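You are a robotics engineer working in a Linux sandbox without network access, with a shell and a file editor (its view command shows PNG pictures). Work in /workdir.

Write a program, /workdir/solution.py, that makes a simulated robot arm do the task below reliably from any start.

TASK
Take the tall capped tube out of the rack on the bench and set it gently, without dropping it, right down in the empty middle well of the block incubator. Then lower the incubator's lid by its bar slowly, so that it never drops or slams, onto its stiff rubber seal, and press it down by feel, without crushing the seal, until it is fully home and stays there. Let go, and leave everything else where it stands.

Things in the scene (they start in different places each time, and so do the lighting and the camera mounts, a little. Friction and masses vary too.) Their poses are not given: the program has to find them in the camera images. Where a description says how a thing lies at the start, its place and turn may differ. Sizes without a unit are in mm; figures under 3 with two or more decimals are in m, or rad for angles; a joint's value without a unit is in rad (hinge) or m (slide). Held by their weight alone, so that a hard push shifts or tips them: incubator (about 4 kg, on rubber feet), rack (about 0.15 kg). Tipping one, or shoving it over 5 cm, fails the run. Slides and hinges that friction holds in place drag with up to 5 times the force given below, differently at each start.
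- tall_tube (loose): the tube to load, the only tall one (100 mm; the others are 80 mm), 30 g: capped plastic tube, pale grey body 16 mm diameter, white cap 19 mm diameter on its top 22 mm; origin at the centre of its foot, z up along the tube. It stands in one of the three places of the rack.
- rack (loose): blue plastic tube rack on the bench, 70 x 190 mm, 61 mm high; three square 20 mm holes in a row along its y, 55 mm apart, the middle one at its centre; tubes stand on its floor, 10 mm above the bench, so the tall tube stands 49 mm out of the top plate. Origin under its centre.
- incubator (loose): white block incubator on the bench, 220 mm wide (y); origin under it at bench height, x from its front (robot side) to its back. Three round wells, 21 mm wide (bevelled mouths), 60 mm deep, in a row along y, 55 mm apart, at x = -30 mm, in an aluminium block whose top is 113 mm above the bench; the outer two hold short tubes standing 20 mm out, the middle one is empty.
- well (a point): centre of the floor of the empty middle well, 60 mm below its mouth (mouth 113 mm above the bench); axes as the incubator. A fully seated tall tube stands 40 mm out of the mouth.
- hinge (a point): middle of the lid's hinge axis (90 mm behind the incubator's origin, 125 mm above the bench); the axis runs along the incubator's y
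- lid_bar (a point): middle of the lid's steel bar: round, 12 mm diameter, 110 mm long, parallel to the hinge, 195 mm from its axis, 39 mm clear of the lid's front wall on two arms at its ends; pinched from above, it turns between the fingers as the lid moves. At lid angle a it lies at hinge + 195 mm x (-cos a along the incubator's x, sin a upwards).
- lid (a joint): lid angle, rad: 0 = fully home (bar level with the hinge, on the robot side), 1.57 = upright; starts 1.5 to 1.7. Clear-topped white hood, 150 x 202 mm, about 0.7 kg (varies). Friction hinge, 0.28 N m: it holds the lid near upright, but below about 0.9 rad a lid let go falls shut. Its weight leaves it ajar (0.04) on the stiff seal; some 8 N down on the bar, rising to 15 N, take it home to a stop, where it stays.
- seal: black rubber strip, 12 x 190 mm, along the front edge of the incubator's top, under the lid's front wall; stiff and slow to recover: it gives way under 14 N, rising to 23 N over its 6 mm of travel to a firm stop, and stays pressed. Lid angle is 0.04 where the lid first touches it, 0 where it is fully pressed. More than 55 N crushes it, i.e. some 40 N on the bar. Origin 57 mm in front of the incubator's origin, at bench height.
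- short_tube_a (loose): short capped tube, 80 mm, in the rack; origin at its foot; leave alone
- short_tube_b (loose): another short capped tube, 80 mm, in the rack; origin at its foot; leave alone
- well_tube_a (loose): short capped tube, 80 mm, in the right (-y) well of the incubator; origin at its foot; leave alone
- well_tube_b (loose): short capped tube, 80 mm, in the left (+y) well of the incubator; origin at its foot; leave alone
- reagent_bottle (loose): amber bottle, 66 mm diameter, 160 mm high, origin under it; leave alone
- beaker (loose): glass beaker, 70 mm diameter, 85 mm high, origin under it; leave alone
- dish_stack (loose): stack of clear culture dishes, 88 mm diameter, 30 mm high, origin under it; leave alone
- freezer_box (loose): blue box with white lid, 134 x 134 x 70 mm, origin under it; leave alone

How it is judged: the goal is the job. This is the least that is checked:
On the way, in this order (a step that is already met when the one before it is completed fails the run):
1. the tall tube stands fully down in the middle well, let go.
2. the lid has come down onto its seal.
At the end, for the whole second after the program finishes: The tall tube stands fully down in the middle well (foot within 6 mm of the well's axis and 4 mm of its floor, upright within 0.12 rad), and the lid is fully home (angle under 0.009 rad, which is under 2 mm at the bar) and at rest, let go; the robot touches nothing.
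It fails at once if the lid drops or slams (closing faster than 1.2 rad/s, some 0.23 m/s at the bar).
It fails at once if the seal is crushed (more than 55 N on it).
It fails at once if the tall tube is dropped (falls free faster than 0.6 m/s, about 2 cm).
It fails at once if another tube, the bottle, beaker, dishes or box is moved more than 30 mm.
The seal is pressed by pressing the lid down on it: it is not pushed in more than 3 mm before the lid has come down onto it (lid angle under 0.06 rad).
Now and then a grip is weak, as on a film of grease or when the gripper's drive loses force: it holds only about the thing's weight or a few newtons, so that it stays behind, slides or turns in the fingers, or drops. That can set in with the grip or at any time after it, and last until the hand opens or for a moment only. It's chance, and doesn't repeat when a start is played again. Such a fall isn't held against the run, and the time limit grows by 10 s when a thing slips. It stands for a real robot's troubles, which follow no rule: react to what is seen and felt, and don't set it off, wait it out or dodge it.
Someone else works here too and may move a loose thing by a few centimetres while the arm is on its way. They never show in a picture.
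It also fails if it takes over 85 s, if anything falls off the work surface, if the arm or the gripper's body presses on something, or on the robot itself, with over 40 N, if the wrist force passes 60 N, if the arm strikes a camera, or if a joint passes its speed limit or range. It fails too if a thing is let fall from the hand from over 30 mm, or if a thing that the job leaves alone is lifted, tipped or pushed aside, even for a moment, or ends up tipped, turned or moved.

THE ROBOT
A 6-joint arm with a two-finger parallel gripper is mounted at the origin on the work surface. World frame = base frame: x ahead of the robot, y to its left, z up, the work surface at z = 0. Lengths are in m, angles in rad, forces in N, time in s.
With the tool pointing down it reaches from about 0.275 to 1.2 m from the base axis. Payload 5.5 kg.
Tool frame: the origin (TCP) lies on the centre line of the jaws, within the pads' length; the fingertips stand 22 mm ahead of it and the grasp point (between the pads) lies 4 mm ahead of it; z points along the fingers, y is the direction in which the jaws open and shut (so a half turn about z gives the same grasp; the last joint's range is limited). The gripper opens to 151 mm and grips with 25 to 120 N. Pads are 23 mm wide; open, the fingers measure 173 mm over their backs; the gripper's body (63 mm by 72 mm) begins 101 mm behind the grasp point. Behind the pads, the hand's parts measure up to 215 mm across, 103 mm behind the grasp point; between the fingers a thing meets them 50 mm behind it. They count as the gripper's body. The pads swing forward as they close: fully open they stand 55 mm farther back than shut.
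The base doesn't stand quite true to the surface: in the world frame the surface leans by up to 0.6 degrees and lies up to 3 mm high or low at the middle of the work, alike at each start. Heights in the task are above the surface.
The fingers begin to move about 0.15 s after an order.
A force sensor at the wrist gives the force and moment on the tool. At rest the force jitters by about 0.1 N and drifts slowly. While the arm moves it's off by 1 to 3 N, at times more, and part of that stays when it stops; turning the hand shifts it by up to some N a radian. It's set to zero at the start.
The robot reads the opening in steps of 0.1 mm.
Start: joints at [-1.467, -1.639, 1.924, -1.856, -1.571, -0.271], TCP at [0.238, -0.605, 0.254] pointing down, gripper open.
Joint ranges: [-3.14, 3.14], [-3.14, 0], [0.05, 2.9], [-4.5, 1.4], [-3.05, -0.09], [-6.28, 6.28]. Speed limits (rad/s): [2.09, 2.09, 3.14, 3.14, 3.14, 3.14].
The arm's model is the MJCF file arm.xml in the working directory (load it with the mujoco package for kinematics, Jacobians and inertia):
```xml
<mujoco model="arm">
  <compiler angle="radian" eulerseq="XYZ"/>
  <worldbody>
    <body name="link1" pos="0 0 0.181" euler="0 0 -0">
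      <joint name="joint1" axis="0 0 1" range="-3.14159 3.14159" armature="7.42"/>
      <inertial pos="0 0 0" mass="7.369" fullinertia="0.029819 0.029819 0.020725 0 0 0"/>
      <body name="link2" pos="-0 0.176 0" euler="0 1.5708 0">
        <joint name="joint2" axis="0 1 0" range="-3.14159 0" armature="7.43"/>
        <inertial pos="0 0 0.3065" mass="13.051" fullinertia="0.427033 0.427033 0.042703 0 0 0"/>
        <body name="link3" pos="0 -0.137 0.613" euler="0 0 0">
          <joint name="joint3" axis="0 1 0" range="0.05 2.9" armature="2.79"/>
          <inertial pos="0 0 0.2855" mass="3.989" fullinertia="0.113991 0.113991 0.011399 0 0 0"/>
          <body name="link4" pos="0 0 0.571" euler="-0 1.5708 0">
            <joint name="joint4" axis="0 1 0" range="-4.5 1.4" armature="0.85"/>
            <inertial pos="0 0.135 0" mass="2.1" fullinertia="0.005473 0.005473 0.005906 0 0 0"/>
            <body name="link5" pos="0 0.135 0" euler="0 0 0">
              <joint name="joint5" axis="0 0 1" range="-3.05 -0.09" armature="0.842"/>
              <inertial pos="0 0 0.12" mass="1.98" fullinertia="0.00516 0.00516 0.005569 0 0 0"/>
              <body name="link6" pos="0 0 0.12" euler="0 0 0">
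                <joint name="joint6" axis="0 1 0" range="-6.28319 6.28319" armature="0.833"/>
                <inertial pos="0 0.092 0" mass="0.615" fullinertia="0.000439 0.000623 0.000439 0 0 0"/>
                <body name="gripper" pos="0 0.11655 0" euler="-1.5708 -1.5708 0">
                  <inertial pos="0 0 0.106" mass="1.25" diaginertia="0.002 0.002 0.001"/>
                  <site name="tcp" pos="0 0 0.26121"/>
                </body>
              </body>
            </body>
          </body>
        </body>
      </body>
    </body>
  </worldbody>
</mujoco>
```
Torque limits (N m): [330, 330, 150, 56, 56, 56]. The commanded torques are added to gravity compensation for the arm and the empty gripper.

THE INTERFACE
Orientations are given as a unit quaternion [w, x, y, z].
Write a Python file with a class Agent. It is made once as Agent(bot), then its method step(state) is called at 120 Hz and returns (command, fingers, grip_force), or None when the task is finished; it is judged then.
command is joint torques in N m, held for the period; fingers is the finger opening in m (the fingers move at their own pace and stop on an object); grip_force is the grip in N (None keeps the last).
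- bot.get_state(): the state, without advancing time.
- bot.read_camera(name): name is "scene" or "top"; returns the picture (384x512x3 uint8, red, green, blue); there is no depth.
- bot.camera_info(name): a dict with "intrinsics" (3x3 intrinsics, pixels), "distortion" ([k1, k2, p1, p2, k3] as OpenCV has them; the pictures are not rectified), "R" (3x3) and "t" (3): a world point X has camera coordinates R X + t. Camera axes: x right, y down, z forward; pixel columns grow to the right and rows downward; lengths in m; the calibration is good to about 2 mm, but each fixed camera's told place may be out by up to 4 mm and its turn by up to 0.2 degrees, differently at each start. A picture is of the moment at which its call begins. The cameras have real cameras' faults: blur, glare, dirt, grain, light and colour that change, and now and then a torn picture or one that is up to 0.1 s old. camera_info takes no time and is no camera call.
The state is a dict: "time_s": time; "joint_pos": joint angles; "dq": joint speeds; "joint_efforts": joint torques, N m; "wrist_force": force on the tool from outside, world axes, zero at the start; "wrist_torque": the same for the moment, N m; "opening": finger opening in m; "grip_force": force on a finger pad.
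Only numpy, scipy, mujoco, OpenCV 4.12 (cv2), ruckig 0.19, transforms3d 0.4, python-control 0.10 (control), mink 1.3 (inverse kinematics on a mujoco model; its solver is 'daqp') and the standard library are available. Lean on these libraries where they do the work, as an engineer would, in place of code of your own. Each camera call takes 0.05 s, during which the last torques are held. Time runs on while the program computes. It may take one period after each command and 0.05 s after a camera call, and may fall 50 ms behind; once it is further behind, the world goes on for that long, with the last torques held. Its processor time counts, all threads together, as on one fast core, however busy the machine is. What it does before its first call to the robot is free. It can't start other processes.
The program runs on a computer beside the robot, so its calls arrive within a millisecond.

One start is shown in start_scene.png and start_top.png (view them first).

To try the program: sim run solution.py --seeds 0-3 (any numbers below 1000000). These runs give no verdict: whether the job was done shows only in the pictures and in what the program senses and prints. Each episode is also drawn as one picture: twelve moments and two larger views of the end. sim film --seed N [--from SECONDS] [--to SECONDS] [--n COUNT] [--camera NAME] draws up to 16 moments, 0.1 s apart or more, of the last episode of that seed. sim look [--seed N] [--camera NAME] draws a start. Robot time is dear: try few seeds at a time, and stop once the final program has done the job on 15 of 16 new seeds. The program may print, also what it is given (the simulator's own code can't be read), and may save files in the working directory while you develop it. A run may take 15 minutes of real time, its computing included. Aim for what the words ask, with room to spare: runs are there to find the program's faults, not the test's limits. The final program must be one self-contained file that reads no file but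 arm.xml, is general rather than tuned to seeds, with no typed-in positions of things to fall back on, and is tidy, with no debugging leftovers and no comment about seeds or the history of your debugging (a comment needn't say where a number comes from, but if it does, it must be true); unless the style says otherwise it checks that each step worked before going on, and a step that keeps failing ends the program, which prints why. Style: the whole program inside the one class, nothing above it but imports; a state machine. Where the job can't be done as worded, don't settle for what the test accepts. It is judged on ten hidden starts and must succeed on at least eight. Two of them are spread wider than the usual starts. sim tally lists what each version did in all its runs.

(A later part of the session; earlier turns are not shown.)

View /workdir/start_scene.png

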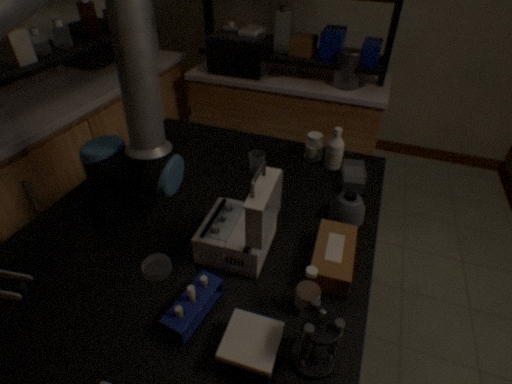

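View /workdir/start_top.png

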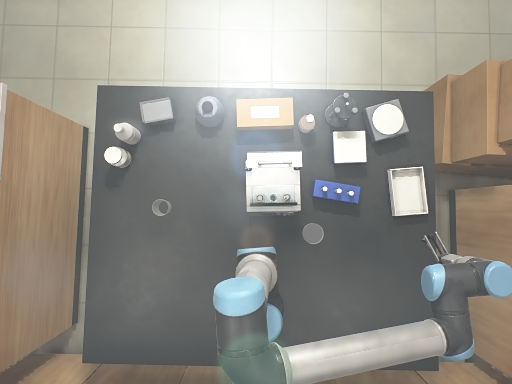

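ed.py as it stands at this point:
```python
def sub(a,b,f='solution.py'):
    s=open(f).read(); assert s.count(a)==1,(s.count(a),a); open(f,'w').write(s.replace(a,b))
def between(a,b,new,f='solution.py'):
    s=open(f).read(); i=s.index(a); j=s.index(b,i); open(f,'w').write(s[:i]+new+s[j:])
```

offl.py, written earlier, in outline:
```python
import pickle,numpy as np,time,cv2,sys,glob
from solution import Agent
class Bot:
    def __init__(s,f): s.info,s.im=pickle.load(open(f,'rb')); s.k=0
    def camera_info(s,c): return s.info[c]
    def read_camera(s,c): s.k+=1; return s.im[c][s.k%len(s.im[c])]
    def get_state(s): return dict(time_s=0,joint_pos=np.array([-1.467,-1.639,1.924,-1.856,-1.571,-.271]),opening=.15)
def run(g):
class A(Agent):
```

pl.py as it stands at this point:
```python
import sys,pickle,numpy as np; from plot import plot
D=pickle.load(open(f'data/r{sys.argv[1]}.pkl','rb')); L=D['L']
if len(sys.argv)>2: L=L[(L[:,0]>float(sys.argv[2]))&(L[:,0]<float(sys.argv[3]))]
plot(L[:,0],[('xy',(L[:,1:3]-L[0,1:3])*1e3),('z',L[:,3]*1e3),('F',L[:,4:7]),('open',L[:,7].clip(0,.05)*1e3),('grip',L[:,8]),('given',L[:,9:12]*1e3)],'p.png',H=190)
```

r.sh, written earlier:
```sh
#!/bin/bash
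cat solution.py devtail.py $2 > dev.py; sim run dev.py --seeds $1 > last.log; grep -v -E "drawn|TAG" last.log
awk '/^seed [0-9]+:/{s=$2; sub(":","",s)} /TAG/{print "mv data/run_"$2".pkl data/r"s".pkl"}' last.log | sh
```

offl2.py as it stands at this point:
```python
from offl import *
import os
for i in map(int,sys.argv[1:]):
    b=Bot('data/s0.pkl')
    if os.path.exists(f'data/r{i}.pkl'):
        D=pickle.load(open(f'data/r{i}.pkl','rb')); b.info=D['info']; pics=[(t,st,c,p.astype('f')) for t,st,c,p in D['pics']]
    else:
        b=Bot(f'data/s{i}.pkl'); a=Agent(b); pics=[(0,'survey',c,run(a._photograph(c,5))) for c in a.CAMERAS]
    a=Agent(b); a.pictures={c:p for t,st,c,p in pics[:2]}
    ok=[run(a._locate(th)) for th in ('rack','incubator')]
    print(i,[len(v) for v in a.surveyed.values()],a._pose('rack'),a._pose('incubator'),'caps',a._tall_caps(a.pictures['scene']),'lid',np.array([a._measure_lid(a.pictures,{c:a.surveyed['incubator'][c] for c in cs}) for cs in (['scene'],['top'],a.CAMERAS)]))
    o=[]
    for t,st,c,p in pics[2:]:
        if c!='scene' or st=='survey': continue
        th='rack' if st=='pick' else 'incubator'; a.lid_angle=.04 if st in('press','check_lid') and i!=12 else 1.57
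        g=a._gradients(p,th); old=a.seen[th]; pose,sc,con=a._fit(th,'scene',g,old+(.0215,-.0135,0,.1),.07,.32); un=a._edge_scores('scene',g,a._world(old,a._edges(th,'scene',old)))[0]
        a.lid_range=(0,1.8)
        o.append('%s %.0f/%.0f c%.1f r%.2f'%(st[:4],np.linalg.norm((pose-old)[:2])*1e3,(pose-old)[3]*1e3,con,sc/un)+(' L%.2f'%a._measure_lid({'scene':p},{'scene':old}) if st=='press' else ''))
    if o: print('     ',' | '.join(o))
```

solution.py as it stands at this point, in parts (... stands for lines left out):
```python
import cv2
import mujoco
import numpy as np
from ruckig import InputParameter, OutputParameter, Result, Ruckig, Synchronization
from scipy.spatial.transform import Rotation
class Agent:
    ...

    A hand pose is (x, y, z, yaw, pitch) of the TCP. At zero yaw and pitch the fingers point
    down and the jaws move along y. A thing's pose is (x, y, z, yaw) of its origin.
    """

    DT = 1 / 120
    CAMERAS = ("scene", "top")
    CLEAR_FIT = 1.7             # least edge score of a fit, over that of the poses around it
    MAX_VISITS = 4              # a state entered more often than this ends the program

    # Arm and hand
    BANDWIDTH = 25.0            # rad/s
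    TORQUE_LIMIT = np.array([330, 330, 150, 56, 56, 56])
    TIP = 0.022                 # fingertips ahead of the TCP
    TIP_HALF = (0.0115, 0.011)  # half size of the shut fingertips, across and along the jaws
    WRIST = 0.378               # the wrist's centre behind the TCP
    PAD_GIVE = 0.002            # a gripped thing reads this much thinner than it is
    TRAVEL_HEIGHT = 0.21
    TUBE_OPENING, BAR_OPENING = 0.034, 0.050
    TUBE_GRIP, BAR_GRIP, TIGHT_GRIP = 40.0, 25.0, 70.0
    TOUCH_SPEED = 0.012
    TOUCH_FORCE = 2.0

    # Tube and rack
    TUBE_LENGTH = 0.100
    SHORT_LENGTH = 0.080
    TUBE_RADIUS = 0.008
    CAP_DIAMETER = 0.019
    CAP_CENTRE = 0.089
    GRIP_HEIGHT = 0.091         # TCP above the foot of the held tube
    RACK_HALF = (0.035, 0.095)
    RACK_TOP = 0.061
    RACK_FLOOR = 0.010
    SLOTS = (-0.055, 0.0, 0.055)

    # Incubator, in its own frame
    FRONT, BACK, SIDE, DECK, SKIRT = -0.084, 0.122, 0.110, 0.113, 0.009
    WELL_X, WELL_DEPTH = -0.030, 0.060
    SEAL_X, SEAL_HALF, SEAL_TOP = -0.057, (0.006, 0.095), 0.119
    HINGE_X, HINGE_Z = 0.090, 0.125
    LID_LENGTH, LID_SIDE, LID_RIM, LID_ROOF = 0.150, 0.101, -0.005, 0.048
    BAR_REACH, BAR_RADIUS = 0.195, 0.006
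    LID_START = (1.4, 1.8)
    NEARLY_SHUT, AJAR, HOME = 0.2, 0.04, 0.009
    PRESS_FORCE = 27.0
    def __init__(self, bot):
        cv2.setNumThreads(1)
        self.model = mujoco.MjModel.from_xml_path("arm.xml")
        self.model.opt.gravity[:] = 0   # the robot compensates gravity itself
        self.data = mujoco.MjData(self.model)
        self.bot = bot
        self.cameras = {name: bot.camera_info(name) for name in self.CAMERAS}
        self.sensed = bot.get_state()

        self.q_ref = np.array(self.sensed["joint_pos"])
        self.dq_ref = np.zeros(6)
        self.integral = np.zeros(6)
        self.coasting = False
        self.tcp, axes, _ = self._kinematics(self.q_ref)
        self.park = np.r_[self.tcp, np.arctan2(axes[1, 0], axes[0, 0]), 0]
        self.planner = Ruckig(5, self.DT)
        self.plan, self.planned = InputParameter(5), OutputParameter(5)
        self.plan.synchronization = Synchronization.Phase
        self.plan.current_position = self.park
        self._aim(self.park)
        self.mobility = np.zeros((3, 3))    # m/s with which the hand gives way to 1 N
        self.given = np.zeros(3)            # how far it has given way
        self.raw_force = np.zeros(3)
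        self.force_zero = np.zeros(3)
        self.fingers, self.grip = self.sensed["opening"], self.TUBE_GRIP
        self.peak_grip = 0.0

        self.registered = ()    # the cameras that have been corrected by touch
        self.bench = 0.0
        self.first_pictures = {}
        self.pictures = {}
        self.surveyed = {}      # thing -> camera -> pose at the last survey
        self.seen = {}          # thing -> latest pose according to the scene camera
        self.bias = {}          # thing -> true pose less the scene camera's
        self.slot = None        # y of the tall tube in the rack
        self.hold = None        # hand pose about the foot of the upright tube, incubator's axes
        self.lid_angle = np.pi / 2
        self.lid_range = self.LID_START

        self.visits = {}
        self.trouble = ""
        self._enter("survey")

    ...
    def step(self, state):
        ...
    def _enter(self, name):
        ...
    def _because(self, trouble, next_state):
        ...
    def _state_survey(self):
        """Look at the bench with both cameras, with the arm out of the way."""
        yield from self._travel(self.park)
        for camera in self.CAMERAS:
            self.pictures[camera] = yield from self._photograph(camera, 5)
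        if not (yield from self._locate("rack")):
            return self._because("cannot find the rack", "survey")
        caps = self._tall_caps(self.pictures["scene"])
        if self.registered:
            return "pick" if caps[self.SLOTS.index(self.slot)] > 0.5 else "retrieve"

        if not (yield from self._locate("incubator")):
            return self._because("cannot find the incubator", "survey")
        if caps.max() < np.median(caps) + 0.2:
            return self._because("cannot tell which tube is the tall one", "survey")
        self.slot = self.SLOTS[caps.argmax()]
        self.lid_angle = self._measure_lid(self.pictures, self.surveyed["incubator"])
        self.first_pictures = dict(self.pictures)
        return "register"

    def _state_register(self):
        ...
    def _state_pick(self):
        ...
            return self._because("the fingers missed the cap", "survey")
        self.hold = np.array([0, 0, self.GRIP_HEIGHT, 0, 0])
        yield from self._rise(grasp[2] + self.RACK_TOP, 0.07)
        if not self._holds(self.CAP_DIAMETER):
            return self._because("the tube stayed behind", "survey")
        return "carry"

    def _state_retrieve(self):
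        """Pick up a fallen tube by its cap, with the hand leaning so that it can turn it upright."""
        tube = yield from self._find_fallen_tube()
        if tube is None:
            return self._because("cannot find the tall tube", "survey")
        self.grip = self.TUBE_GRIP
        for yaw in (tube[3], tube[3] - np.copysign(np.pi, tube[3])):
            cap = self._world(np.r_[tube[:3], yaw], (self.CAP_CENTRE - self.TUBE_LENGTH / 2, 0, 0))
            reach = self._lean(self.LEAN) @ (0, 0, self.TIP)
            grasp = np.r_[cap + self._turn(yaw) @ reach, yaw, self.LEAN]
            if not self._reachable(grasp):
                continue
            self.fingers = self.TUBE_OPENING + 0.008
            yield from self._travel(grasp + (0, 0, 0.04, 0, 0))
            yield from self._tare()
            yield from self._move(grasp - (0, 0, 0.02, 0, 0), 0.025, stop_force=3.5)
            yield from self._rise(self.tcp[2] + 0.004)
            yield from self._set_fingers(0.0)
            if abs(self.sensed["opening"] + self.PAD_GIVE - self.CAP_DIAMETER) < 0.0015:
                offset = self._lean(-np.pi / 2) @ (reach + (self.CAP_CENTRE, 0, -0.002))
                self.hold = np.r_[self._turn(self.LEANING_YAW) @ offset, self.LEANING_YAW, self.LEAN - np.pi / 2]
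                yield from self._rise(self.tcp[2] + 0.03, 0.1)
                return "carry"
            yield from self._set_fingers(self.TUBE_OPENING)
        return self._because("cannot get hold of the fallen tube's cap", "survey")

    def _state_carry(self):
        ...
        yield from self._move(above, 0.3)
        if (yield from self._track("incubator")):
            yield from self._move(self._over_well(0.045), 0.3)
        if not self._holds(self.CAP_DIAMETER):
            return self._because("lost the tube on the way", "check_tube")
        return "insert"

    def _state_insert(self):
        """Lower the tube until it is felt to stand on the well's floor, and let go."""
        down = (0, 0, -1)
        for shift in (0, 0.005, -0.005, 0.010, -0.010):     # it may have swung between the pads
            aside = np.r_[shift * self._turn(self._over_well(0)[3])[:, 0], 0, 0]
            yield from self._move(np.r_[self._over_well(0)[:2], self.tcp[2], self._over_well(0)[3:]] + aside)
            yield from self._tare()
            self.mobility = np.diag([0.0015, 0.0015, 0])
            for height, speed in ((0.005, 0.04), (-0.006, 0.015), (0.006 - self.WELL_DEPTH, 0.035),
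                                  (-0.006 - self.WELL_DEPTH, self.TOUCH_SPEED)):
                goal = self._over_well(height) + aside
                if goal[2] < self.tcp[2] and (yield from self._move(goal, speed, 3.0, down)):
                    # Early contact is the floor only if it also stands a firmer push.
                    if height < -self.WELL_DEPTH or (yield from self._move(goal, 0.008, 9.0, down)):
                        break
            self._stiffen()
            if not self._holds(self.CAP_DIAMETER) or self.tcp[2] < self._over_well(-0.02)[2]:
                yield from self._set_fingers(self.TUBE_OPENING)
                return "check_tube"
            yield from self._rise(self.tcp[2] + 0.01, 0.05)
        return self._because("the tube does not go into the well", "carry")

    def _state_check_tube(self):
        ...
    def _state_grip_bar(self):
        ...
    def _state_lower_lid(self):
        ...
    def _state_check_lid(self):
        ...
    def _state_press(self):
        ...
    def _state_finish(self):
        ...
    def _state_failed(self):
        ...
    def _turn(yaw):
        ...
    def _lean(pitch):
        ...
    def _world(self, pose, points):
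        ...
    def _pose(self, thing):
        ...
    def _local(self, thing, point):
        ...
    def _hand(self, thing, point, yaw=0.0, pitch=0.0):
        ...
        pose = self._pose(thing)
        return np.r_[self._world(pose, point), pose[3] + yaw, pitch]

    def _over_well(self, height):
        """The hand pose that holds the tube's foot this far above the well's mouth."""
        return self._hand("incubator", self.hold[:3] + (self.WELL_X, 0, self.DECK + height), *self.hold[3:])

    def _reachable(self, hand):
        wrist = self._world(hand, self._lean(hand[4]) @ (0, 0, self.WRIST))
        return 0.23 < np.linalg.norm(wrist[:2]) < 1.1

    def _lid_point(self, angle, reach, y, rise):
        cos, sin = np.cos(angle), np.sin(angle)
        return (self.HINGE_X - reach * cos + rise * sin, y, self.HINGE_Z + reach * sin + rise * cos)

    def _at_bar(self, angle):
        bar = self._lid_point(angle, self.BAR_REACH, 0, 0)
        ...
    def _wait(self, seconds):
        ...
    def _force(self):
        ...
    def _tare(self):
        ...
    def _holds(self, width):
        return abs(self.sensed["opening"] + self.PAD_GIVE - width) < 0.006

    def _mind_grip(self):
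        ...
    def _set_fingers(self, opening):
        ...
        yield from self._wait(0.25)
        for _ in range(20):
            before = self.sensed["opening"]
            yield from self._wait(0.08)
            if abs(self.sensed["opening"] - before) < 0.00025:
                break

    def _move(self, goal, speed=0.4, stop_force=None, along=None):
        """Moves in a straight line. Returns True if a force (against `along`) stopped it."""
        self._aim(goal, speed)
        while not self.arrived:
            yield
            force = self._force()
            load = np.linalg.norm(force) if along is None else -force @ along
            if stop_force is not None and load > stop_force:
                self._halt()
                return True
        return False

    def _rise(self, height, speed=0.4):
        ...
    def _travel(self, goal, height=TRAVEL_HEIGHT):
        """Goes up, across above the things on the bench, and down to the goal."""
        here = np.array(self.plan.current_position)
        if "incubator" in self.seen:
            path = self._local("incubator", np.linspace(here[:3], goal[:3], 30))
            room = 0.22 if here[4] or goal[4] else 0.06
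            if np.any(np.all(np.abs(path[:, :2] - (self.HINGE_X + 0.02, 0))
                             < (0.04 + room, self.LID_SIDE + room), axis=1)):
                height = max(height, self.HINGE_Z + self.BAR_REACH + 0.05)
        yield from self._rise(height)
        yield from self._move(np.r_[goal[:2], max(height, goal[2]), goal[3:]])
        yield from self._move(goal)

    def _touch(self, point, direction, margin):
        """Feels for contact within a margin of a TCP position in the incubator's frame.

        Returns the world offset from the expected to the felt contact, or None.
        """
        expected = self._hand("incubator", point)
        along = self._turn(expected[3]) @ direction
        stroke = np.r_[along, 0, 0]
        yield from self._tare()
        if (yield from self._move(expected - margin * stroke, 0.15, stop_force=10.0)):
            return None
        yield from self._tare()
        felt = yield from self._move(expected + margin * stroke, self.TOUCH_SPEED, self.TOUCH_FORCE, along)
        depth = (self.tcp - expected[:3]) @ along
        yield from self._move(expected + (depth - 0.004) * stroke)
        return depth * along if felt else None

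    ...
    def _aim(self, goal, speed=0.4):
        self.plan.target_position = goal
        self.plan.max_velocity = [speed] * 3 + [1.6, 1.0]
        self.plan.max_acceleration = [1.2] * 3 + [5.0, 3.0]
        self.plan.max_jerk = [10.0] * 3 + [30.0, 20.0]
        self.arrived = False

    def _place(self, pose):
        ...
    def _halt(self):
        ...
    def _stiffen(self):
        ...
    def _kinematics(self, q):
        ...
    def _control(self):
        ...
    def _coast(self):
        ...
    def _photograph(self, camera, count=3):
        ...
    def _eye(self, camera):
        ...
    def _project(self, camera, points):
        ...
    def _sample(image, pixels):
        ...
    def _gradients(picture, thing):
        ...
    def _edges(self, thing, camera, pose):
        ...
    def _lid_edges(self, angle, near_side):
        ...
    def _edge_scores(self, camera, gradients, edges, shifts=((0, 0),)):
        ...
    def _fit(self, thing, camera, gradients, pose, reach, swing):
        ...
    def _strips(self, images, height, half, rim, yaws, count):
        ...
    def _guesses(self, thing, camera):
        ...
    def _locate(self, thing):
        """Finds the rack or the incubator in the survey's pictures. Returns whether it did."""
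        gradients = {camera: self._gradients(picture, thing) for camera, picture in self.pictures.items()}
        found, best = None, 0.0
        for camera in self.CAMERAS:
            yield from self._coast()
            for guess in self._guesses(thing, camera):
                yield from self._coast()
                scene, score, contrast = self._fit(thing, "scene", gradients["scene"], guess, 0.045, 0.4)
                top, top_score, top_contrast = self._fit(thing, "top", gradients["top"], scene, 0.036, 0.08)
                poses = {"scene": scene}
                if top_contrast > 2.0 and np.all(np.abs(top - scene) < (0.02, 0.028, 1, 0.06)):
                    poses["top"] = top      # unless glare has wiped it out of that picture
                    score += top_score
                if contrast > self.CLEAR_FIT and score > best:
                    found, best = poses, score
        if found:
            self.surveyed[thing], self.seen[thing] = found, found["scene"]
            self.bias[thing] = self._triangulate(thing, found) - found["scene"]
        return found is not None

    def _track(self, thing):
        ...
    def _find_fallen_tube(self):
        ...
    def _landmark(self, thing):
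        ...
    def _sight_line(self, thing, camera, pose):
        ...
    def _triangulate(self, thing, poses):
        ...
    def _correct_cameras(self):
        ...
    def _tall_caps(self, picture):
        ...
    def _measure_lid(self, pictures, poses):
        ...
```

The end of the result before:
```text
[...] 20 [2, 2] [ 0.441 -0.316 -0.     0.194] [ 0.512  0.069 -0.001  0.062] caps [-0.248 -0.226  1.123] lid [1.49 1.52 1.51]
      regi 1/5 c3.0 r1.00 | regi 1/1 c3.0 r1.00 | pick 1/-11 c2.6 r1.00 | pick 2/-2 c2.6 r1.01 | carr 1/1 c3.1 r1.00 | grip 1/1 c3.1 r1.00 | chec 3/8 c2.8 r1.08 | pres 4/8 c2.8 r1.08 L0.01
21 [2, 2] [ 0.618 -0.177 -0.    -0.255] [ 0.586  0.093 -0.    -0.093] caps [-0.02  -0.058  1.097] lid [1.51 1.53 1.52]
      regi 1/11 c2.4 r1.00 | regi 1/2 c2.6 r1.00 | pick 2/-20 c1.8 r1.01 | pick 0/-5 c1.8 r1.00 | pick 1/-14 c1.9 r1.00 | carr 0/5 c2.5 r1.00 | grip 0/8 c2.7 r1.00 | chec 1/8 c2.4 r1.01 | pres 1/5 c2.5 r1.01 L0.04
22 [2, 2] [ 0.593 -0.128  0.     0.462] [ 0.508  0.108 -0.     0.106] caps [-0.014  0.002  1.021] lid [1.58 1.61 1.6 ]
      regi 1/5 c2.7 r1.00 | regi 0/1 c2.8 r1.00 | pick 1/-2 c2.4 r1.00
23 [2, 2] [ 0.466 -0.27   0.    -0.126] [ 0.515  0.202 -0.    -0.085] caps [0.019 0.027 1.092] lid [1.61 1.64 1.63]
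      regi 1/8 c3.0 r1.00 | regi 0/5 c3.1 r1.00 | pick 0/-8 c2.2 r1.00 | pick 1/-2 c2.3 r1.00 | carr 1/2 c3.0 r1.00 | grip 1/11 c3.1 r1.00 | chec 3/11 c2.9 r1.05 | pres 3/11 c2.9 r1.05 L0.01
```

```bash
cd /workdir; cat > e6.py <<'E'
from ed import *
sub('''top_contrast > 2.0 and''','''top_contrast > self.CLEAR_FIT and''')
sub('''                    score += top_score
                if contrast > self.CLEAR_FIT and score > best:
                    found, best = poses, score
''','''                if contrast > self.CLEAR_FIT and score * top_score > best:
                    found, best = poses, score * top_score
''')
sub('CLEAR_FIT = 1.7 ','CLEAR_FIT = 1.6 ')
sub('''    RACK_HALF =''','''    LEAN = 0.6                  # pitch of the hand that picks up a fallen tube
    LEANING_YAW = -1.1          # its yaw at the well, which keeps it off the lid and the other tubes
    RACK_HALF =''')
E
python e6.py; python offl2.py $(seq 0 23) | grep caps; cat > ik.py <<'E'
from offl import *
from scipy.spatial.transform import Rotation
def go(a,p0,p1):
    for pose in np.linspace(p0,p1,100):
        W=Rotation.from_euler("xyz",(np.pi,pose[4],pose[3])).as_matrix()
        for _ in range(3):
            p,R,J=a._kinematics(a.q_ref); a.q_ref+=np.linalg.solve(J,np.r_[pose[:3]-p,cv2.Rodrigues(W@R.T)[0].ravel()])
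for x,y,yw in ((.42,.28,.2),(.42,-.03,.25),(.56,0,-.2),(.56,.28,-.2),(.42,0,-.2)):
    a=Agent(Bot('data/s0.pkl')); m=np.r_[x,y,.37,yw-1.1,0]; go(a,a.park,m); go(a,m,np.r_[x,y,.15,yw-1.1,.6-np.pi/2]); print(a.q_ref,a.data.xpos[4:7].ravel())
for yw in np.arange(-3,3.2,.75):
    a=Agent(Bot('data/s0.pkl')); m=np.r_[.45,-.1,.03,yw,.6]; go(a,a.park,m); print(yw,a._reachable(m),a.q_ref,a.data.xpos[4:7].ravel())
E
python ik.py
```

```text
0 [2, 2] [ 0.521 -0.318 -0.     0.086] [ 0.514  0.127  0.    -0.113] caps [0.103 0.171 0.777] lid [1.62 1.64 1.63]
1 [2, 2] [ 0.396 -0.215 -0.001 -0.107] [ 0.451  0.281 -0.001  0.203] caps [ 0.194  1.456 -0.418] lid [1.58 1.62 1.6 ]
2 [2, 2] [ 0.552 -0.268  0.    -0.172] [ 0.57   0.144  0.    -0.088] caps [ 1.014 -0.011  0.014] lid [1.5  1.53 1.51]
3 [2, 2] [ 0.447 -0.378 -0.    -0.305] [ 0.489  0.155 -0.     0.086] caps [-0.028  1.03  -0.029] lid [1.6  1.64 1.62]
4 [2, 2] [ 0.453 -0.216 -0.    -0.221] [ 0.484  0.191  0.    -0.1  ] caps [ 1.103  0.017 -0.088] lid [1.59 1.62 1.6 ]
5 [2, 2] [ 0.527 -0.326 -0.001 -0.16 ] [ 0.539  0.269 -0.    -0.015] caps [ 0.102  1.15  -0.09 ] lid [1.47 1.52 1.5 ]
6 [2, 2] [ 0.455 -0.332 -0.    -0.184] [ 0.535  0.096 -0.     0.012] caps [0.972 0.064 0.112] lid [1.56 1.6  1.58]
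7 [2, 2] [ 0.494 -0.349  0.     0.043] [ 0.515  0.096 -0.    -0.036] caps [ 0.026  1.117 -0.064] lid [1.58 1.59 1.58]
8 [2, 2] [ 0.545 -0.249 -0.001 -0.089] [ 0.582  0.095 -0.001  0.141] caps [-0.065  0.972 -0.103] lid [1.57 1.59 1.58]
9 [2, 2] [ 0.431 -0.3    0.    -0.354] [ 0.578  0.082  0.    -0.032] caps [ 1.224 -0.062 -0.008] lid [1.59 1.63 1.62]
10 [2, 2] [ 0.39  -0.378 -0.     0.172] [ 0.539 -0.032 -0.    -0.072] caps [-0.023  1.022 -0.001] lid [1.6  1.64 1.62]
11 [2, 2] [ 0.355 -0.262 -0.    -0.166] [ 0.532  0.024 -0.001 -0.1  ] caps [0.964 0.013 0.004] lid [1.51 1.55 1.55]
12 [2, 2] [ 0.426 -0.379 -0.001 -0.286] [ 0.592  0.216 -0.001 -0.062] caps [ 0.002  1.017 -0.002] lid [1.5  1.54 1.52]
13 [2, 2] [ 0.42  -0.29  -0.    -0.462] [ 0.552  0.056 -0.    -0.017] caps [ 1.053 -0.18  -0.163] lid [1.49 1.52 1.5 ]
14 [2, 2] [ 0.486 -0.384 -0.    -0.095] [ 0.46   0.161 -0.     0.173] caps [0.06  1.044 0.021] lid [1.48 1.52 1.51]
15 [2, 2] [ 0.513 -0.359 -0.001 -0.037] [ 0.538  0.258 -0.001 -0.103] caps [-0.057  1.03  -0.012] lid [1.63 1.66 1.63]
16 [2, 2] [ 0.509 -0.275  0.     0.44 ] [ 0.597  0.062 -0.    -0.015] caps [-0.097  0.981 -0.196] lid [1.57 1.59 1.58]
17 [2, 2] [ 0.457 -0.212 -0.001  0.163] [ 0.574  0.062 -0.001  0.015] caps [0.172 0.157 0.741] lid [1.53 1.55 1.54]
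18 [2, 2] [ 0.502 -0.311 -0.001 -0.111] [ 0.532  0.198 -0.001 -0.094] caps [-0.04   0.969 -0.082] lid [1.57 1.62 1.62]
19 [2, 2] [ 0.373 -0.258 -0.    -0.391] [ 0.469  0.106 -0.     0.159] caps [ 1.015 -0.139 -0.127] lid [1.52 1.55 1.54]
20 [2, 2] [ 0.441 -0.316 -0.     0.194] [ 0.512  0.069 -0.001  0.062] caps [-0.248 -0.226  1.123] lid [1.49 1.52 1.51]
21 [2, 2] [ 0.618 -0.177 -0.    -0.255] [ 0.586  0.093 -0.    -0.091] caps [-0.02  -0.058  1.097] lid [1.51 1.53 1.52]
22 [2, 2] [ 0.593 -0.128  0.     0.462] [ 0.508  0.108 -0.     0.106] caps [-0.014  0.002  1.021] lid [1.58 1.61 1.6 ]
23 [2, 2] [ 0.466 -0.27   0.    -0.126] [ 0.515  0.202 -0.    -0.085] caps [0.019 0.027 1.092] lid [1.61 1.64 1.63]
[ 0.854 -1.538  2.313 -2.086 -2.518  1.887] [0.252 0.348 0.394 0.15  0.437 0.394 0.226 0.524 0.363]
[ 0.133 -1.821  2.843 -3.274 -2.328  0.703] [0.14  0.058 0.288 0.122 0.192 0.288 0.214 0.204 0.363]
[ 0.248 -1.499  2.36  -2.464 -2.541  1.531] [0.394 0.14  0.359 0.36  0.271 0.359 0.477 0.3   0.363]
[ 0.649 -1.285  1.942 -1.732 -2.445  2.185] [0.474 0.409 0.42  0.393 0.517 0.42  0.477 0.58  0.363]
[ 0.333 -1.733  2.538 -2.286 -2.539  1.68 ] [0.268 0.134 0.374 0.224 0.261 0.374 0.337 0.3   0.363]
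-3.0 True [-1.193 -2.185  2.865 -2.409 -0.99   1.855] [ 0.07  -0.07   0.323  0.195 -0.02   0.323  0.239 -0.13   0.342]
-2.25 True [-1.134 -1.815  2.59  -2.053 -1.039  1.035] [ 0.145 -0.219  0.376  0.267 -0.162  0.376  0.316 -0.266  0.342]
-1.5 True [-0.908 -1.548  2.307 -1.813 -1.25   0.507] [ 0.294 -0.314  0.401  0.401 -0.231  0.401  0.465 -0.313  0.342]
-0.75 True [-0.654 -1.404  2.124 -1.692 -1.517  0.079] [ 0.445 -0.292  0.409  0.527 -0.185  0.409  0.606 -0.245  0.342]
0.0 True [-0.412 -1.378  2.099 -1.732 -1.799 -0.346] [ 0.516 -0.183  0.406  0.57  -0.059  0.406  0.663 -0.1    0.342]
0.75 True [-0.216 -1.46   2.248 -1.988 -2.054 -0.873] [ 0.468 -0.063  0.385  0.497  0.069  0.385  0.606  0.045  0.342]
1.5 True [-0.134 -1.597  2.526 -2.543 -2.169 -1.648] [ 0.328 -0.005  0.337  0.346  0.129  0.337  0.465  0.113  0.342]
2.25 True [-0.363 -1.729  2.817 -3.192 -1.859 -2.693] [ 0.171 -0.023  0.281  0.219  0.103  0.281  0.316  0.066  0.342]
3.0 True [-1.059 -2.186  2.928 -2.707 -1.106 -3.965] [ 0.067 -0.039  0.296  0.185  0.027  0.296  0.239 -0.07   0.342]
```

```bash
cd /workdir; cat > e7.py <<'E'
from ed import *
between('    def _state_retrieve','    def _state_insert','''    def _state_find_tube(self):
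        self.tube = yield from self._find_fallen_tube()
        if self.tube is None:
            return self._because("cannot find the tall tube", "survey")
        return "retrieve"

    def _state_retrieve(self):
        """Pick up the fallen tube by its cap, with the hand leaning so that it can turn it upright."""
        grasp = self._at_fallen_cap(self.tube)
        if not self._has_room(grasp):
            return "turn_tube"
        width = yield from self._grip_lying_tube(grasp)
        if abs(width - self.CAP_DIAMETER) > 0.0015:
            yield from self._set_fingers(self.TUBE_OPENING)
            if abs(width - 2 * self.TUBE_RADIUS) > 0.003:
                return self._because("the fingers missed the fallen tube", "survey")
            self.tube[3] -= np.copysign(np.pi, self.tube[3])
            return self._because("the cap is at the tube's other end", "retrieve")
        from_foot = (grasp[:3] - self.tube[:3]) @ self._turn(grasp[3]) + (self.TUBE_LENGTH / 2, 0, 0)
        for yaw in self.LEANING_YAWS:
            self.hold = np.r_[self._turn(yaw) @ self._lean(-np.pi / 2) @ from_foot, yaw, self.LEAN - np.pi / 2]
            if self._has_room(self._over_well(-self.WELL_DEPTH)):
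                break
        yield from self._rise(self.tcp[2] + 0.03, 0.1)
        return "carry"

    def _state_turn_tube(self):
        """Turn the fallen tube where it lies, so that the leaning hand has room at its cap."""
        turns = [sign * size for size in np.arange(0.8, 3.2, 0.4) for sign in (1, -1)]
        turned = [np.r_[self.tube[:3], np.angle(np.exp(1j * (self.tube[3] + turn)))] for turn in turns]
        options = [(turn, tube) for turn, tube in zip(turns, turned) if self._has_room(self._at_fallen_cap(tube))]
        if not options:
            return self._because("no room to pick up the fallen tube", "failed")
        turn, tube = options[0]
        yaw = tube[3] - turn
        yaw -= np.pi * round((yaw + turn / 2) / np.pi)
        yield from self._grip_lying_tube(np.r_[self.tube[:3] + (0, 0, self.TIP - 0.005), yaw, 0])
        if not self._holds(2 * self.TUBE_RADIUS):
            return self._because("the fingers missed the fallen tube", "survey")
        down = np.r_[self.tcp, yaw + turn, 0]
        yield from self._rise(down[2] + 0.035)
        yield from self._move(down + (0, 0, 0.035, 0, 0))
        yield from self._tare()
        yield from self._move(down, 0.04, stop_force=4.0)
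        yield from self._set_fingers(self.TUBE_OPENING)
        self.tube = tube
        return "retrieve"

    def _state_carry(self):
        """Bring the tube over the well, high enough for one that has slid in the fingers."""
        above = self._over_well(self.CARRY_CLEARANCE)
        yield from self._rise(above[2], 0.3)
        x, y, z = self._local("incubator", self.tcp)
        if x > 0:       # come round in front of the open lid
            yield from self._travel(self._hand("incubator", (self.WELL_X, y, z), self.hold[3]), above[2])
        yield from self._travel(above, above[2])
        if (yield from self._track("incubator")):
            return self._because("the incubator does not stay in its place", "carry")
        if not self._holds(self.CAP_DIAMETER):
            return self._because("lost the tube on the way", "check_tube")
        return "insert"

''')
between('    def _reachable','    def _lid_point','''    def _at_fallen_cap(self, tube):
        cap = (self.CAP_CENTRE - self.TUBE_LENGTH / 2, 0, 0)
        return np.r_[self._world(tube, self._lean(self.LEAN) @ (0, 0, self.TIP) + cap), tube[3], self.LEAN]

    def _has_room(self, hand):
        """Whether a leaning hand pose is within reach, and clear of the rack, incubator and lid."""
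        spine = self._world(hand, np.outer(np.linspace(0.04, self.WRIST, 20), self._lean(hand[4])[:, 2]))
        boxes = (("rack", (0, 0), self.RACK_HALF, self.RACK_FLOOR + self.SHORT_LENGTH),
                 ("incubator", ((self.FRONT + self.BACK) / 2, 0), ((self.BACK - self.FRONT) / 2, self.SIDE), self.DECK),
                 ("incubator", (self.HINGE_X + 0.025, 0), (0.04, self.LID_SIDE), self.HINGE_Z + self.BAR_REACH))
        girth = np.linspace(0.035, 0.07, 20)
        for thing, centre, half, top in boxes:
            points = self._local(thing, spine)
            beside = (np.abs(points[:, :2] - centre) - half).max(axis=1)
            if np.any(np.maximum(beside, points[:, 2] - top) < girth):
                return False
        return 0.31 < np.linalg.norm(spine[-1, :2]) < 1.1

''')
sub('''    def _move(self''','''    def _grip_lying_tube(self, grasp):
        """Feels for what the tube lies on and shuts the fingers just above. Returns the width held."""
        self.fingers, self.grip = self.TUBE_OPENING + 0.006, self.TUBE_GRIP
        yield from self._travel(np.r_[grasp[:2], self.TRAVEL_HEIGHT, grasp[3:]])
        yield from self._tare()
        if not (yield from self._move(grasp + (0, 0, 0.015, 0, 0), 0.15, stop_force=8.0)):
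            yield from self._move(grasp - (0, 0, 0.02, 0, 0), 0.02, stop_force=4.0, along=(0, 0, -1))
        yield from self._rise(self.tcp[2] + 0.005)
        yield from self._set_fingers(0.0)
        return self.sensed["opening"] + self.PAD_GIVE

    def _move(self''')
between('        here = np.array(self.plan.current_position)\n        if "inc','    def _touch','''        here = np.array(self.plan.current_position)
        if "incubator" in self.seen:
            path = self._local("incubator", np.linspace(here[:3], goal[:3], 30))
            near_lid = np.abs(path[:, :2] - (self.HINGE_X + 0.025, 0)) < (0.09, self.LID_SIDE + 0.07)
            if near_lid.all(axis=1).any():
                height = max(height, self.HINGE_Z + self.BAR_REACH + 0.05)
        yield from self._rise(height)
        yield from self._move(np.r_[self.plan.current_position[:4], 0])
        yield from self._move(np.r_[goal[:2], max(height, goal[2]), goal[3], 0])
        yield from self._move(goal)

''')
sub('"""Goes up, across above the things on the bench, and down to the goal."""','"""Goes up, across with the fingers pointing down, and down to the goal."""')
sub('''    LEANING_YAW = -1.1          # its yaw at the well, which keeps it off the lid and the other tubes
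''','''    LEANING_YAWS = (-1.2, -1.45, -1.7)  # its yaws at the well: leaning past the lid, not into it
    CARRY_CLEARANCE = 0.055     # the carried tube's foot above the well's mouth
''')
sub('else "retrieve"','else "find_tube"')
sub('''        self.hold = None ''','''        self.tube = None        # pose of its middle if it has fallen, x towards the cap
        self.hold = None ''')
E
python e7.py; cat > drop.py <<'E'

_B2=Agent
class Agent(_B2):
    dropped=None
    def _find_fallen_tube(s):
        t=yield from super()._find_fallen_tube(); print('TUBE',None if t is None else t*1e3); return t
    def _grip_lying_tube(s,g):
        w=yield from super()._grip_lying_tube(g); print('WIDTH',w,'dz',(s.tcp-g[:3])*1e3); return w
    def step(s,st):
        r=super().step(st)
        if s.state=='carry' and s.dropped is None and s._local('incubator',s.tcp)[1]>-.24: s.dropped=st['time_s']
        if r and s.dropped and st['time_s']<s.dropped+.35: return r[0],.021,r[2]
        return r
E
./r.sh 2-3 drop.py; tail -3 last.log
```

```text
seed 2: ran (79.9 s, 2.42 s of it while the program computed)
  peaks (forces smoothed over 0.04 s; joint_speed as a share of its limit): {'wrist_N': 7.92, 'joint_speed': 0.53}
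  printed:
    register 2.0 | touch [0.0, 0.0, -2.2] | touch [-0.0, -0.2, 0.0] | touch [-5.0, 0.4, -0.0] | pick 15.6 | carry 21.6 | 25.1 s, carry: lost the tube on the way
    check_tube 25.1 | 27.8 s, check_tube: the tube does not stand in the well
    touch None | survey 27.8 | find_tube 32.2 | TUBE [ 511.3 -112.6    8.  1484. ]
    retrieve 32.6 | turn_tube 32.6 | WIDTH 0.014285 dz [ 0.5 -0.2 -3.5]
    retrieve 41.0 | WIDTH 0.012665000000000001 dz [ 0.3 -0.2 -1.8]
    49.4 s, retrieve: the fingers missed the fallen tube
    survey 49.4 | find_tube 55.5 | TUBE [ 511.3 -112.2    9.3 2291.6]
    retrieve 56.0 | WIDTH 0.012665000000000001 dz [ 0.5 -0.3 -2.8]
    63.8 s, retrieve: the fingers missed the fallen tube
    survey 63.8 | find_tube 70.0 | TUBE [ 511.6 -112.6    9.3 2291.6]
    retrieve 70.4 | WIDTH 0.012665000000000001 dz [ 0.3 -0.2 -3.2]
    78.3 s, retrieve: the fingers missed the fallen tube
    survey 78.3 | given [0.0, 0.0, 0.0] [-68.0, -224.8, 25.7] | Giving up: 'survey' keeps failing: the fingers missed the fallen tube
    {'rack': (array([ 547.2, -268.6,   -2.1, -175. ]), array([-0.1, -0.2,  0. , -9. ])), 'incubator': (array([564.8, 144.2,  -2.1, -87.5]), array([ 0.,  0.,  0., -3.]))}
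seed 3: ran (67.4 s, 1.13 s of it while the program computed)
  peaks (forces smoothed over 0.04 s; joint_speed as a share of its limit): {'wrist_N': 9.46, 'joint_speed': 0.55}
  printed:
    register 2.0 | touch [0.0, 0.0, -1.4] | touch [-0.3, 3.8, -0.0] | touch [-2.1, -0.2, -0.0] | pick 15.5 | carry 21.6 | 24.6 s, carry: lost the tube on the way
    check_tube 24.6 | 27.3 s, check_tube: the tube does not stand in the well
    touch None | survey 27.3 | find_tube 31.7 | TUBE [  470.2  -121.      8.6 -1468. ]
    retrieve 32.1 | WIDTH 0.01685 dz [ 0.2 -0.  -2.8]
    38.7 s, retrieve: the cap is at the tube's other end
    retrieve 38.7 | turn_tube 38.7 | WIDTH 0.014285 dz [ 0.5 -0.2 -4. ]
    retrieve 50.0 | WIDTH 0.01334 dz [ 0.2 -0.2 -2.7]
    56.5 s, retrieve: the cap is at the tube's other end
    retrieve 56.5 | WIDTH 0.016715 dz [ 0.2 -0.2 -2.6]
    65.8 s, retrieve: the cap is at the tube's other end
    retrieve 65.8 | given [0.0, 0.0, 0.0] [-88.3, -296.7, 25.5] | Giving up: 'retrieve' keeps failing: the cap is at the tube's other end
    {'rack': (array([ 444.4, -375. ,   -1.7, -302. ]), array([-0.3, -0.3,  0.1,  9. ])), 'incubator': (array([486.6, 158.9,  -1.8,  86.5]), array([0., 0., 0., 6.]))}
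2 run
seed 2 drawn, picture: /workdir/pics/film_33_2.png
seed 3 drawn, picture: /workdir/pics/film_33_3.png
2 run
```

```bash
cd /workdir; cat > e8.py <<'E'
from ed import *
sub('''        width = yield from self._grip_lying_tube(grasp)
        if abs(width - self.CAP_DIAMETER) > 0.0015:
            yield from self._set_fingers(self.TUBE_OPENING)
            if abs(width - 2 * self.TUBE_RADIUS) > 0.003:
                return self._because("the fingers missed the fallen tube", "survey")
''','''        if not (yield from self._grip_lying_tube(grasp)):
            return self._because("the fingers missed the fallen tube", "survey")
        if self.sensed["opening"] < self.CAP_READING:
            yield from self._set_fingers(self.TUBE_OPENING)
''')
sub('''        yield from self._grip_lying_tube(np.r_[self.tube[:3] + (0, 0, self.TIP - 0.005), yaw, 0])
        if not self._holds(2 * self.TUBE_RADIUS):
''','''        if not (yield from self._grip_lying_tube(np.r_[self.tube[:3] + (0, 0, self.TIP - 0.005), yaw, 0])):
''')
sub('''        return self.sensed["opening"] + self.PAD_GIVE
''','''        if self._holds(self.CAP_DIAMETER):
            return True
        yield from self._set_fingers(self.TUBE_OPENING)
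        return False
''')
sub('and shuts the fingers just above. Returns the width held.','and shuts the fingers just above. Returns whether they hold it.')
sub('return abs(self.sensed["opening"] + self.PAD_GIVE - width) < 0.006','return 0.003 < self.sensed["opening"] < width + 0.003')
sub('    PAD_GIVE = 0.002            # a gripped thing reads this much thinner than it is\n','')
sub('    CAP_CENTRE = 0.089\n','    CAP_CENTRE = 0.089\n    CAP_READING = 0.0134        # the soft pads read more than this on the cap, less on the body\n')
sub('''        yield from self._travel(above, above[2])
        if (yield from self._track("incubator")):
            return self._because("the incubator does not stay in its place", "carry")
        if not self._holds(self.CAP_DIAMETER):
            return self._because("lost the tube on the way", "check_tube")
''','''        for _ in self._travel(above, above[2]):
            yield
            if not self._holds(self.CAP_DIAMETER) and np.linalg.norm(above[:2] - self.tcp[:2]) > 0.04:
                return self._because("lost the tube on the way", "survey")
        if (yield from self._track("incubator")):
            return self._because("the incubator does not stay in its place", "carry")
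        if not self._holds(self.CAP_DIAMETER):
            return self._because("lost the tube over the well", "check_tube")
''')
sub('MAX_VISITS = 4 ','MAX_VISITS = 5 ')
sub('grasp + (0, 0, 0.015, 0, 0), 0.15','grasp + (0, 0, 0.004, 0, 0), 0.15')
sub('[1.6, 1.0]','[1.9, 1.0]')
E
python e8.py; sed -i "s/print('WIDTH',w,/print('WIDTH',s.sensed['opening'],/" drop.py;  ./r.sh 2-3 drop.py; tail -3 last.log; python pl.py 3 30 60
```

View /workdir/p.png

```text
seed 2: stopped at 41.44 s: the program stopped with an error, or used up its computing time (41.44 s, 1.12 s of it while the program computed)
  peaks (forces smoothed over 0.04 s; joint_speed as a share of its limit): {'wrist_N': 9.51, 'joint_speed': 0.51}
  printed:
    Traceback (most recent call last):
      File "/workdir/dev.py", line 934, in step
        r=super().step(st)
      File "/workdir/dev.py", line 919, in step
        n=len(s.marks); r=super().step(st)
                          ~~~~~~~~~~~~^^^^
      File "/workdir/dev.py", line 118, in step
        return self._control(), self.fingers, self.grip
               ~~~~~~~~~~~~~^^
      File "/workdir/dev.py", line 599, in _control
        self.arrived = self.planner.update(self.plan, self.planned) == Result.Finished
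                       ~~~~~~~~~~~~~~~~~~~^^^^^^^^^^^^^^^^^^^^^^^^^
    ruckig.RuckigError: 
    [ruckig] error in step 2 in dof: 3 for t sync: 0.000000 input: 
    inp.synchronization = Synchronization.Phase
    inp.current_position = [0.5116333050136112, -0.1120741237108563, 0.21, -0.8575926535897905, 0]
    inp.current_velocity = [0, -2.710505431213761e-20, 1.387778780781446e-17, 2.220446049250313e-16, 0]
    inp.current_acceleration = [0, 0, 0, 0, 0]
    inp.target_position = [0.5116333050136112, -0.1120741237108563, 0.21, -0.8575926535897905, 0]
    inp.target_velocity = [0, 0, 0, 0, 0]
    inp.target_acceleration = [0, 0, 0, 0, 0]
    inp.max_velocity = [0.4, 0.4, 0.4, 1.9, 1]
    inp.max_acceleration = [1.2, 1.2, 1.2, 5, 3]
    inp.max_jerk = [10, 10, 10, 30, 20]
    inp.max_position = [inf, inf, inf, inf, inf]
    inp.min_position = [-inf, -inf, -inf, -inf, -inf]
    
    register 2.0 | touch [0.0, 0.0, -2.2] | touch [-0.0, -0.2, 0.0] | touch [-5.0, 0.4, -0.0] | pick 15.5 | carry 21.5 | 25.0 s, carry: lost the tube over the well
    check_tube 25.0 | 27.7 s, check_tube: the tube does not stand in the well
    touch None | survey 27.7 | find_tube 32.1 | TUBE [ 511.2 -111.9    8.1 1484. ]
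    retrieve 32.6 | turn_tube 32.6 | WIDTH 0.012285 dz [ 0.5 -0.2 -3.7]
    retrieve 40.5 | 
seed 3: ran (84.67 s, 1.72 s of it while the program computed)
  peaks (forces smoothed over 0.04 s; joint_speed as a share of its limit): {'wrist_N': 28.1, 'joint_speed': 0.79}
  printed:
    register 1.9 | touch [0.0, 0.0, -1.4] | touch [-0.3, 3.8, -0.0] | touch [-2.1, -0.2, -0.0] | pick 15.4 | carry 21.6 | 24.6 s, carry: lost the tube over the well
    check_tube 24.6 | 27.3 s, check_tube: the tube does not stand in the well
    touch None | survey 27.3 | find_tube 31.7 | TUBE [  470.4  -122.7     8.1 -1471. ]
    retrieve 32.1 | WIDTH 0.01485 dz [ 0.2 -0.1 -2.4]
    carry 38.3 | 39.4 s, carry: lost the tube on the way
    survey 39.4 | find_tube 43.5 | TUBE [  470.3  -127.1     8.  -1472. ]
    retrieve 44.0 | WIDTH 0.014985 dz [ 0.2 -0.  -2.4]
    carry 50.2 | insert 55.6 | given [0.0, 0.0, 0.0] [-36.5, 16.9, 152.9] | check_tube 60.5 | touch [-0.0, -0.0, 0.1] | grip_bar 64.3 | given [1.4, 0.1, 0.8] [101.8, -0.0, 317.1] | lower_lid 68.9 | given [1.5, 2.7, 1.9] [-102.7, 2.5, 139.5] | press 75.0 | given [-1.0, 0.0, 0.0] [-105.6, 0.0, 152.5] | touch [-0.0, -0.0, 0.1] | finish 82.7 | {'rack': (array([ 444.3, -375. ,   -1.7, -305. ]), array([-0.1, -0.3,  0.1,  0. ])), 'incubator': (array([486.6, 158.9,  -1.8,  86.5]), array([0., 0., 0., 6.]))}
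    Done after 83.4 s: tube seated, lid home.
    {'rack': (array([ 444.3, -375. ,   -1.7, -305. ]), array([-0.1, -0.3,  0.1,  0. ])), 'incubator': (array([486.6, 158.9,  -1.8,  86.5]), array([0., 0., 0., 6.]))}
2 run
seed 2 drawn, picture: /workdir/pics/film_35_2.png
seed 3 drawn, picture: /workdir/pics/film_35_3.png
2 run
mv: cannot stat 'data/run_940575.pkl': No such file or directory
```

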